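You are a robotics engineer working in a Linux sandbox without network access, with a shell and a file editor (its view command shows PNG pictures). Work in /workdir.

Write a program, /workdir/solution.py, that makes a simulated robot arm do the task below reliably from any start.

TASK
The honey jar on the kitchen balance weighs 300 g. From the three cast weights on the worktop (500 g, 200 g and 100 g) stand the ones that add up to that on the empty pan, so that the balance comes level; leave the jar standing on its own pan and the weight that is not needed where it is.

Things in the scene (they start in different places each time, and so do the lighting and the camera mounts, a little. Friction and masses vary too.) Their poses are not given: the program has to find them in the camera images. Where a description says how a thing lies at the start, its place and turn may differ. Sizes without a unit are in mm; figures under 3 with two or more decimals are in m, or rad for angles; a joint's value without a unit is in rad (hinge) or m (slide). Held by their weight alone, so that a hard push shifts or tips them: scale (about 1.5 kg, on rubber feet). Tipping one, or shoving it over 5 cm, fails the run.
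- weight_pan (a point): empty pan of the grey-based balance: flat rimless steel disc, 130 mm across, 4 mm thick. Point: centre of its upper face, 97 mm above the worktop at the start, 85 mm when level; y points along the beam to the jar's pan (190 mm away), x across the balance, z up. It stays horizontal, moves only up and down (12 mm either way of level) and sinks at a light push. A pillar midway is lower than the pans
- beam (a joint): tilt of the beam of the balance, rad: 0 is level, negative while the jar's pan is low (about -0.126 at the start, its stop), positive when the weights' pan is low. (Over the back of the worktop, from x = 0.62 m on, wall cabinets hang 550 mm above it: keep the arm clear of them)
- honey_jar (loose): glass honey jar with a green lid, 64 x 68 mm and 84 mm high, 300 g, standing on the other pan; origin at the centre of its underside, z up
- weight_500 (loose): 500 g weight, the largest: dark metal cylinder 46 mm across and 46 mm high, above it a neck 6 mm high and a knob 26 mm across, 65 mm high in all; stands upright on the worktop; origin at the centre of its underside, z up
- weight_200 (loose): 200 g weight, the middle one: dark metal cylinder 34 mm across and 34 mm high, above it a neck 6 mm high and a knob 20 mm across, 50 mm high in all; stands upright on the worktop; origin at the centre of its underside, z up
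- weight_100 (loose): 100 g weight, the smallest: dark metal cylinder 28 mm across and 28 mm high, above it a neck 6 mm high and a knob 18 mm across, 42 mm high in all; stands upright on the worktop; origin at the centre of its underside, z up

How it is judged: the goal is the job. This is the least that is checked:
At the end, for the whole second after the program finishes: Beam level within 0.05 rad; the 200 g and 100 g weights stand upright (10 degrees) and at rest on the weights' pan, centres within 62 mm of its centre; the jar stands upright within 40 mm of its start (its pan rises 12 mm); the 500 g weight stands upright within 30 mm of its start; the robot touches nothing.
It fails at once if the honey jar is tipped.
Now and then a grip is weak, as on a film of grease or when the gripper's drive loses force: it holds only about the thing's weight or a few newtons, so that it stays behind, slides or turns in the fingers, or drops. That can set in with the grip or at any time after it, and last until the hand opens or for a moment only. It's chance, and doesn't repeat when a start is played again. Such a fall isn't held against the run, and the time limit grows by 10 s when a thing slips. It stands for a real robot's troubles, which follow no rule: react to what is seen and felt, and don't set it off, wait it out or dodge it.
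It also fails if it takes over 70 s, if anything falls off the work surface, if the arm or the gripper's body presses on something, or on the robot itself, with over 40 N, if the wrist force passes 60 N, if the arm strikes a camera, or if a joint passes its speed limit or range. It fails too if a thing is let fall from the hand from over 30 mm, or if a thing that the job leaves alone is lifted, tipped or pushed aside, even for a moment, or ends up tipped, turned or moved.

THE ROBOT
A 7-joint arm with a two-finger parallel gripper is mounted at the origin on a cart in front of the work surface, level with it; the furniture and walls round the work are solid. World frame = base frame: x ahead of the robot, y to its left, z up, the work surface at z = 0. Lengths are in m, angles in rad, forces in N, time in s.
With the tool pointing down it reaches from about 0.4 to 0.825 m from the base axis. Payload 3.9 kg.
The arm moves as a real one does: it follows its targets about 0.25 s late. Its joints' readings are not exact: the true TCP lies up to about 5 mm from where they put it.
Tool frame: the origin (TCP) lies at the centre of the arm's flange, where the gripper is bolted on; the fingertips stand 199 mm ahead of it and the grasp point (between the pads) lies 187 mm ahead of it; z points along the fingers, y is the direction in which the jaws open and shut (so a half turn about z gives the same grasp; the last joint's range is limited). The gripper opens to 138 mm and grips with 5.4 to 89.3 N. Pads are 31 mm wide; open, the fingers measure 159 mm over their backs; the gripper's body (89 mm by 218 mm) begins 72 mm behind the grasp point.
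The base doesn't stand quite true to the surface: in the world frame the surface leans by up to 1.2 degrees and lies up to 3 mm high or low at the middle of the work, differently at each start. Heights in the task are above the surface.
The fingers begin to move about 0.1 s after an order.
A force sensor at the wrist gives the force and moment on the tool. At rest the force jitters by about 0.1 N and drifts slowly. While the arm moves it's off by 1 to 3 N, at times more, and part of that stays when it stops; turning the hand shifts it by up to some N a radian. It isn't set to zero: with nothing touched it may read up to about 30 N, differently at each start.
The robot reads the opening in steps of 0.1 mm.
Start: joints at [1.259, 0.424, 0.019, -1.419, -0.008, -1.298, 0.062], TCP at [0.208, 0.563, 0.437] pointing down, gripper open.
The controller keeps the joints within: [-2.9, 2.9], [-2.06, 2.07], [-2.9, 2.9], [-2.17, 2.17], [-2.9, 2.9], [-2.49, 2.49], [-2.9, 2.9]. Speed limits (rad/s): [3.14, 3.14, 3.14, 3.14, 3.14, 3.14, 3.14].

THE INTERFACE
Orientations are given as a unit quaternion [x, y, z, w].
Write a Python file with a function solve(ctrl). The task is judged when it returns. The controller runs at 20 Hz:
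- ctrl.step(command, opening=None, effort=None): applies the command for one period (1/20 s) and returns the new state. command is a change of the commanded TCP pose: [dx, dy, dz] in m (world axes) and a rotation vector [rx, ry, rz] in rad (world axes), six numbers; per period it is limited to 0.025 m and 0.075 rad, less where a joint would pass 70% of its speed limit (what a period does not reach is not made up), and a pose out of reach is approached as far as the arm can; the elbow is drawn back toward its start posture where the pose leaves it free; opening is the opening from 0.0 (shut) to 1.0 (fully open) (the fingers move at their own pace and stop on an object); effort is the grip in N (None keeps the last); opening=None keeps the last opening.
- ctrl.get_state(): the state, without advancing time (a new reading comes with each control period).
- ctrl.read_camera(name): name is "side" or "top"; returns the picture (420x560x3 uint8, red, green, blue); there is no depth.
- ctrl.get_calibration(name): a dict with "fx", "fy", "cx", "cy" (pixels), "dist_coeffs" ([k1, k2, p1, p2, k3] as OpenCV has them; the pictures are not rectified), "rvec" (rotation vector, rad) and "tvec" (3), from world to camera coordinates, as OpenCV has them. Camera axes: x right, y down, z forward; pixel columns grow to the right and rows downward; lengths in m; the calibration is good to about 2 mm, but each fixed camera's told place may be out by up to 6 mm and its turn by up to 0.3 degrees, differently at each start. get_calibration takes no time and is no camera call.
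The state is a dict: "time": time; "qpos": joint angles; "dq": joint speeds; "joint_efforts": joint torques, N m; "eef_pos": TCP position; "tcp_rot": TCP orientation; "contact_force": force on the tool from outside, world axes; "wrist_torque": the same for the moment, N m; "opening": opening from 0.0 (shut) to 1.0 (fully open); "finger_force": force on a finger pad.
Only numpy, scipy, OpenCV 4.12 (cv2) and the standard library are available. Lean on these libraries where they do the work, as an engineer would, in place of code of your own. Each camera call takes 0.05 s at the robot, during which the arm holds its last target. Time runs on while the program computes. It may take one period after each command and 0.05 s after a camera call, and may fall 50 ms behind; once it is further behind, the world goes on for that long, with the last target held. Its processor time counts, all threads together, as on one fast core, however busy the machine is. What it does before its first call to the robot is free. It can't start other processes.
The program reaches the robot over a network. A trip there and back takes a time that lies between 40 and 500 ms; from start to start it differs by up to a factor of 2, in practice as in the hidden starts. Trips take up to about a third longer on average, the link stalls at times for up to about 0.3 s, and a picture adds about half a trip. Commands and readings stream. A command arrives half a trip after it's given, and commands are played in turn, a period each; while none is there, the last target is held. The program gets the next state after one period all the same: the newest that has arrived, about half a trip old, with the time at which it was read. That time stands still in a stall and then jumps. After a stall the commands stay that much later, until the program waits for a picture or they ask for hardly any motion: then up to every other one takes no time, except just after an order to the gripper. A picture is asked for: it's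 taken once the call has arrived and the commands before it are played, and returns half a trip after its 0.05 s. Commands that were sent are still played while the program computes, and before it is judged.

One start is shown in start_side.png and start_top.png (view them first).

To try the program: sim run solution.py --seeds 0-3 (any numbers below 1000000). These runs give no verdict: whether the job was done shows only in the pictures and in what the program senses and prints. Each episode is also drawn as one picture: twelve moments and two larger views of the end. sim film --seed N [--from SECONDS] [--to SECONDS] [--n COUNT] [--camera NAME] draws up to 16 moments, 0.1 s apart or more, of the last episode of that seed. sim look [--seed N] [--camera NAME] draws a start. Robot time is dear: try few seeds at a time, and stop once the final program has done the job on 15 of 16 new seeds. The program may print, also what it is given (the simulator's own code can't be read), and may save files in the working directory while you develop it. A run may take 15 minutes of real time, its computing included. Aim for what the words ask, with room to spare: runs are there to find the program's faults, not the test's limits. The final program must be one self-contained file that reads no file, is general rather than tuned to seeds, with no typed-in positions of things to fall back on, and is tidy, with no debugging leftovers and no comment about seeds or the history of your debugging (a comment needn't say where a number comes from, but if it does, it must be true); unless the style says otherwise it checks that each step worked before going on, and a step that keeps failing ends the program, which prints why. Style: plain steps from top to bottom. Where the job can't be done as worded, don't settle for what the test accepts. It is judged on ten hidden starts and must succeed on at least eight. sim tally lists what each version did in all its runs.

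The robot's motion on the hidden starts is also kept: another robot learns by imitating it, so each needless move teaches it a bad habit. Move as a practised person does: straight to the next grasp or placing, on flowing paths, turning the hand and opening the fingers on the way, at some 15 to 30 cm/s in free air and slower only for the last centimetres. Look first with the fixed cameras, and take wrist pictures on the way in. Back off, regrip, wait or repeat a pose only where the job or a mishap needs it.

View /workdir/start_side.png

View /workdir/start_top.png

```bash
cd /workdir; ls -la; sim --help; sim run --help; sim look --help; sim film --help; nproc; python3 -c "import cv2,scipy,numpy;print(cv2.__version__,scipy.__version__,numpy.__version__)"; python3 -c "import matplotlib"
```

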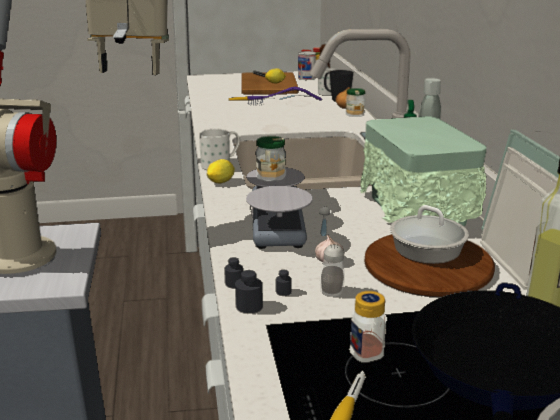

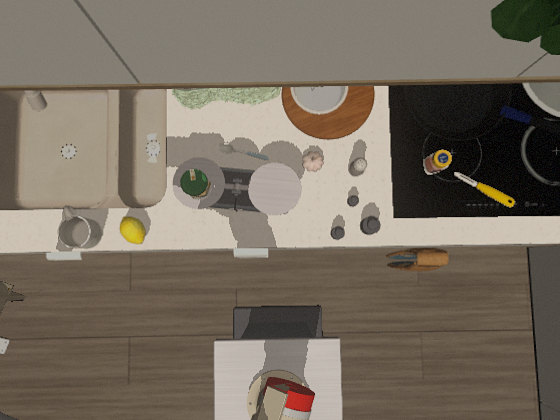

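```text
total 700
drwxr-xr-x  3 agent agent   4096 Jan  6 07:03 .
drwxr-xr-x 23 root  root    4096 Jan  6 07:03 ..
drwxr-xr-x  2 agent agent   4096 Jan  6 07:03 pics
-rw-r--r--  1 agent agent 341859 Jan  1  1970 start_side.png
-rw-r--r--  1 agent agent 358239 Jan  1  1970 start_top.png
usage: sim [-h] {run,look,film,tally} ...

positional arguments:
  {run,look,film,tally}

options:
  -h, --help            show this help message and exit
usage: sim run [-h] [--seeds SEEDS] [--film] program

positional arguments:
  program

options:
  -h, --help     show this help message and exit
  --seeds SEEDS
  --film
usage: sim look [-h] [--seed SEED] [--camera CAMERA]

options:
  -h, --help       show this help message and exit
  --seed SEED
  --camera CAMERA
usage: sim film [-h] [--seed SEED] [--from START] [--to STOP] [--n N]
                [--camera CAMERA]

options:
  -h, --help       show this help message and exit
  --seed SEED
  --from START
  --to STOP
  --n N
  --camera CAMERA
4
4.12.0 1.16.1 2.3.5
Traceback (most recent call last):
  File "<string>", line 1, in <module>
    import matplotlib
ModuleNotFoundError: No module named 'matplotlib'
```

```bash
cd /workdir; for s in 0 1 2; do sim look --seed $s; done; ls -la . pics; sim tally
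```

```text
picture: /workdir/pics/look_1.png
picture: /workdir/pics/look_2.png
picture: /workdir/pics/look_3.png
.:
total 700
drwxr-xr-x  3 agent agent   4096 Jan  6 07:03 .
drwxr-xr-x 23 root  root    4096 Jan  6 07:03 ..
drwxr-xr-x  2 agent agent   4096 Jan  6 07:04 pics
-rw-r--r--  1 agent agent 341859 Jan  1  1970 start_side.png
-rw-r--r--  1 agent agent 358239 Jan  1  1970 start_top.png

pics:
total 1020
drwxr-xr-x 2 agent agent   4096 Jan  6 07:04 .
drwxr-xr-x 3 agent agent   4096 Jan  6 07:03 ..
-rw-r--r-- 1 agent agent 341398 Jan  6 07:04 look_1.png
-rw-r--r-- 1 agent agent 344628 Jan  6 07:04 look_2.png
-rw-r--r-- 1 agent agent 342365 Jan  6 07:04 look_3.png
no runs yet
```

View /workdir/pics/look_1.png

View /workdir/pics/look_2.png

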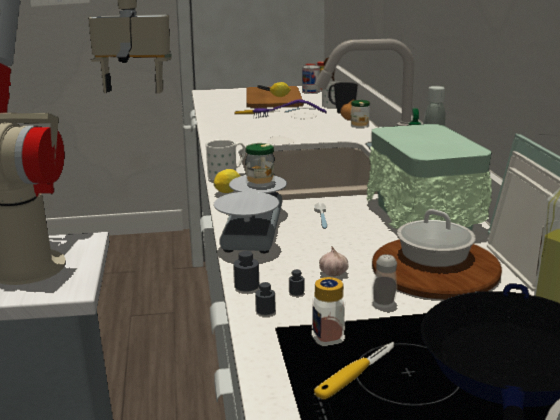

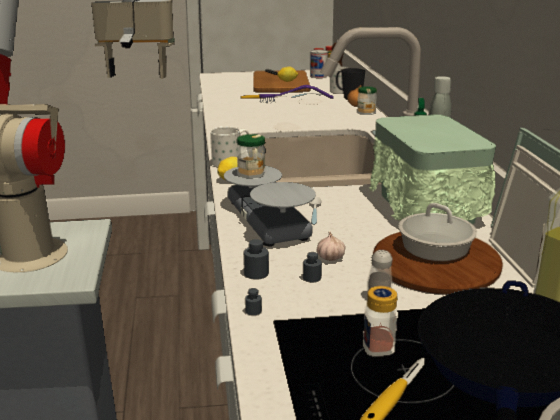

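```bash
cd /workdir; mkdir -p data dev; cat > dev/capture.py <<'E'
import numpy as np, pickle, time, os
def solve(ctrl):
    d={'state':ctrl.get_state()}
    for n in ('side','top'):
        d[n]=ctrl.read_camera(n); d[n+'_cal']=ctrl.get_calibration(n)
        print(n, d[n+'_cal'], ctrl.get_state()['time'])
    print(d['state'])
    k=len(os.listdir('/workdir/data'))
    pickle.dump(d,open('/workdir/data/%d_%d.pkl'%(time.time_ns(),k),'wb'))
E
time sim run dev/capture.py --seeds 0-1; ls data pics
```

```text
seed 0: ran (1.62 s)
  peaks (forces smoothed over 0.04 s; joint_speed as a share of its limit): {'wrist_N': 0.2, 'joint_speed': 0.0}
  printed:
    side {'fx': 680.6345526650298, 'fy': 680.6345526650298, 'cx': 269.6449615787643, 'cy': 213.6268742518917, 'dist_coeffs': array([-0.18744412,  0.        ,  0.        ,  0.        ,  0.        ]), 'rvec': array([ 1.92830696, -0.14935429,  0.06916035]), 'tvec': array([-0.47906231,  0.1085877 ,  1.3091548 ])} 0.125
    top {'fx': 535.2806790671419, 'fy': 535.2806790671419, 'cx': 279.53509195016534, 'cy': 204.8947244987325, 'dist_coeffs': array([0.02648061, 0.        , 0.        , 0.        , 0.        ]), 'rvec': array([ 2.15415547, -2.14970556,  0.12586811]), 'tvec': array([-0.00420083,  0.50704383,  1.33921508])} 0.275
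    {'time': 0.0, 'qpos': array([ 1.26290199,  0.42436627,  0.02603652, -1.42801002, -0.00523851,
           -1.29440914,  0.05966663]), 'dq': array([-0.00284445, -0.00171602, -0.00251861,  0.00138476,  0.00044096,
            0.00774761,  0.00138323]), 'joint_efforts': array([ -0.13671229, -42.69422808,  -1.67796744,  12.16408882,
            -0.97313188,   0.04490755,   0.05913451]), 'eef_pos': array([0.20181605, 0.56364723, 0.43350489]), 'tcp_rot': array([ 8.17219406e-01,  5.76314127e-01, -3.74885454e-03, -6.45128254e-04]), 'contact_force': array([  7.15203386,  13.69398292, -22.93408908]), 'wrist_torque': array([ 0.33799144, -0.42887097, -0.15307792]), 'finger_force': 0.0, 'opening': 1.0000436109899693}
seed 1: ran (1.56 s)
  peaks (forces smoothed over 0.04 s; joint_speed as a share of its limit): {'wrist_N': 1.09, 'joint_speed': 0.01}
  printed:
    side {'fx': 680.6345526650298, 'fy': 680.6345526650298, 'cx': 269.6449615787643, 'cy': 213.6268742518917, 'dist_coeffs': array([-0.18744412,  0.        ,  0.        ,  0.        ,  0.        ]), 'rvec': array([ 1.97681833, -0.1388501 ,  0.05277458]), 'tvec': array([-0.48314199,  0.08485667,  1.3216124 ])} 0.1
    top {'fx': 535.2806790671419, 'fy': 535.2806790671419, 'cx': 279.53509195016534, 'cy': 204.8947244987325, 'dist_coeffs': array([0.02648061, 0.        , 0.        , 0.        , 0.        ]), 'rvec': array([ 2.16041551, -2.20157364,  0.10068311]), 'tvec': array([-0.01135991,  0.47398512,  1.35163367])} 0.2333
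    {'time': 0.0, 'qpos': array([ 1.26297238,  0.43376484,  0.02600765, -1.42044184, -0.00357568,
           -1.29517391,  0.05842733]), 'dq': array([ 0.00499646, -0.01423329,  0.00514756,  0.01547676,  0.00629274,
            0.00295863,  0.00625485]), 'joint_efforts': array([ -1.43612991, -28.2003709 ,  -1.8479311 ,  20.30965142,
            -0.83394324,  -0.04859902,   0.0573922 ]), 'eef_pos': array([0.20267109, 0.56722988, 0.43074679]), 'tcp_rot': array([ 8.17000177e-01,  5.76612549e-01, -5.32726903e-03, -5.46809361e-04]), 'contact_force': array([  2.02483202, -13.09211007,  -5.9148697 ]), 'wrist_torque': array([-0.14376097,  0.03773462, -0.15365166]), 'finger_force': 0.0, 'opening': 1.0000436109899693}
2 run
data:
1799219088433318284_0.pkl
1799219088455478190_1.pkl

pics:
look_1.png
look_2.png
look_3.png

real	0m3.653s
user	0m0.022s
sys	0m0.005s
```

```bash
cd /workdir; sed -i '/print/d' dev/capture.py; sim run dev/capture.py --seeds 2-19 | grep -c ran; cat > dev/mont.py <<'E'
import pickle,glob,cv2,numpy as np
fs=sorted(glob.glob('data/*.pkl'),key=lambda f:int(f.split('_')[1][:-4]))
D=[pickle.load(open(f,'rb')) for f in fs]
for n,(x0,x1,y0,y1) in (('top',(140,440,90,270)),('side',(170,410,110,350))):
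    t=[cv2.resize(d[n][y0:y1,x0:x1,::-1],None,fx=1.6,fy=1.6,interpolation=cv2.INTER_CUBIC) for d in D]
    c=4 if n=='top' else 5
    cv2.imwrite(f'pics/m_{n}.png',np.vstack([np.hstack(t[i:i+c]) for i in range(0,20,c)]))
for d in D[:4]:
  for n in ('side','top'):
    c=d[n+'_cal'];R=cv2.Rodrigues(c['rvec'])[0];print(n,-R.T@c['tvec'],R[2])
E
python3 dev/mont.py; ls data
```

```text
18
side [ 0.32443747 -1.24193628  0.55453844] [ 0.1204025   0.92716832 -0.35477055]
top [ 0.33461244 -0.01601681  1.39225935] [ 0.12575675  0.00938185 -0.99201674]
side [ 0.35161361 -1.23004852  0.59214415] [ 0.10135959  0.91129683 -0.39907934]
top [ 0.3568602  -0.00969167  1.38717749] [ 0.08515537 -0.00773378 -0.99633767]
side [ 0.31247865 -1.24150667  0.56756715] [ 0.13604278  0.91783255 -0.37292865]
top [ 0.30751572 -0.02725573  1.40298726] [ 0.12883184  0.00828478 -0.99163185]
side [ 0.34488499 -1.24372015  0.56561589] [ 0.11520367  0.92986516 -0.3493979 ]
top [ 0.31520549 -0.03834376  1.41246625] [ 0.12598478  0.01652213 -0.99189458]
1799219088433318284_0.pkl
1799219088455478190_1.pkl
1799219102993762648_2.pkl
1799219103029721174_3.pkl
1799219103427440788_4.pkl
1799219103465281645_5.pkl
1799219107591979897_6.pkl
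1799219107932913931_7.pkl
1799219109427630640_8.pkl
1799219109669376733_9.pkl
1799219112188477085_10.pkl
1799219113153882925_11.pkl
1799219114214986814_12.pkl
1799219114525578256_13.pkl
1799219116575788363_14.pkl
1799219118999517776_15.pkl
1799219119111498277_16.pkl
1799219119388691945_17.pkl
1799219121661765931_18.pkl
1799219123458402276_19.pkl
```

View /workdir/pics/m_top.png

View /workdir/pics/m_side.png

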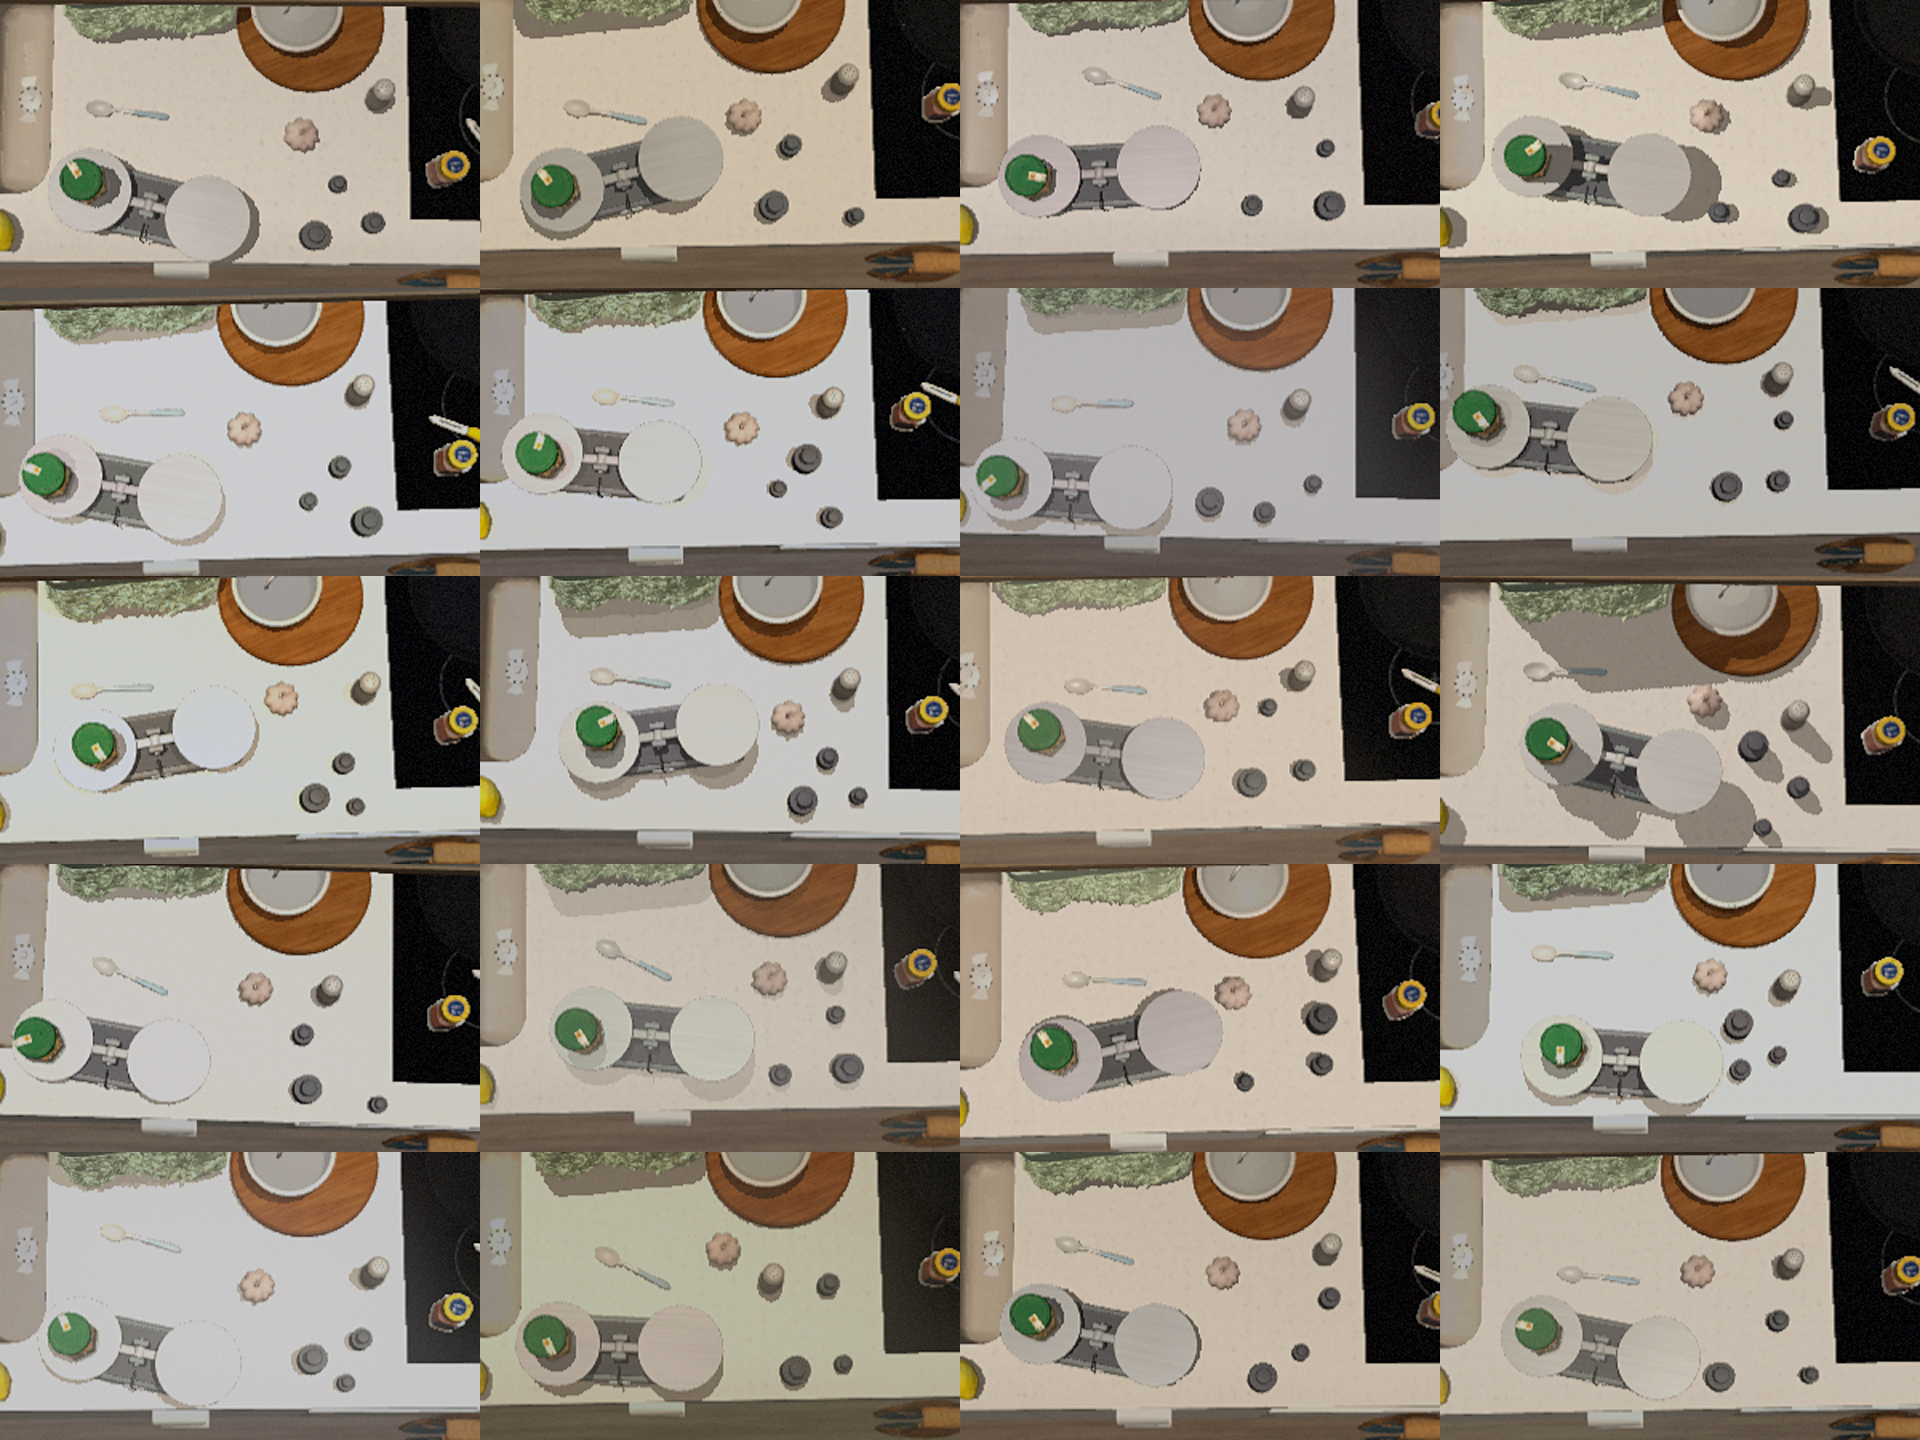

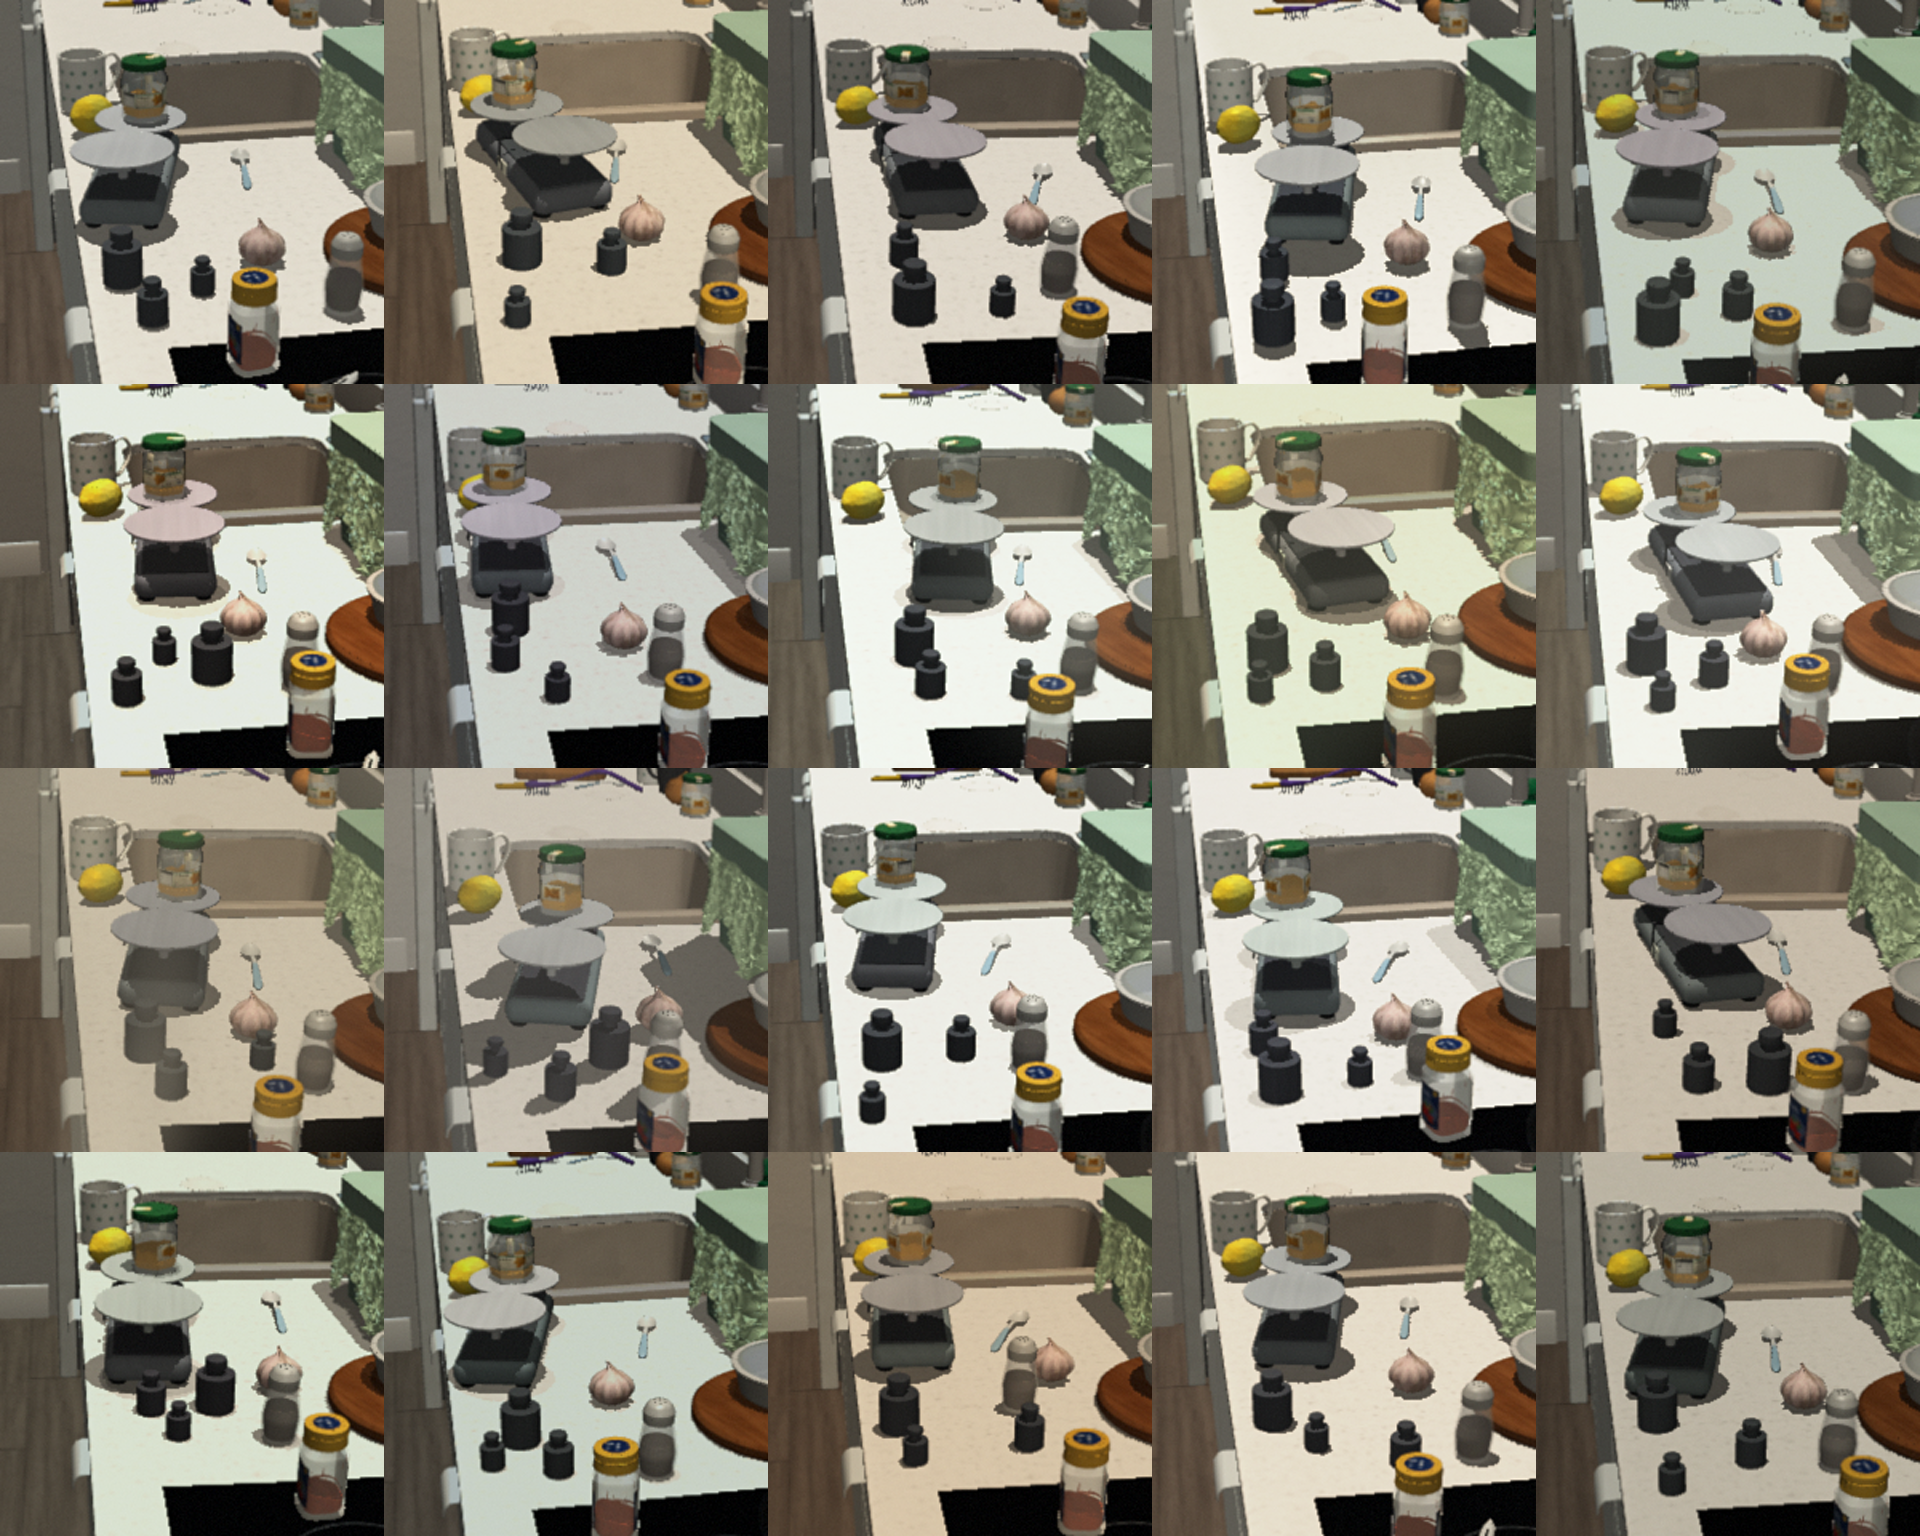

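```bash
cd /workdir; cat > dev/common.py <<'E'
import pickle,glob,cv2,numpy as np
fs=sorted(glob.glob('/workdir/data/*.pkl'),key=lambda f:int(f.split('_')[1][:-4]))
D=[pickle.load(open(f,'rb')) for f in fs]
def z(im,x0,x1,y0,y1,k): return cv2.resize(im[y0:y1,x0:x1,::-1],None,fx=k,fy=k,interpolation=cv2.INTER_CUBIC)
E
cat > dev/a.py <<'E'
from common import *
a=np.hstack([z(D[i]['top'],230,410,130,260,5) for i in (11,15)])
b=np.hstack([z(D[i]['side'],60,180,0,100,5) for i in (0,5,9)])
cv2.imwrite('/workdir/pics/a.png',np.vstack([a,b]))
E
python3 dev/a.py
```

View /workdir/pics/a.png

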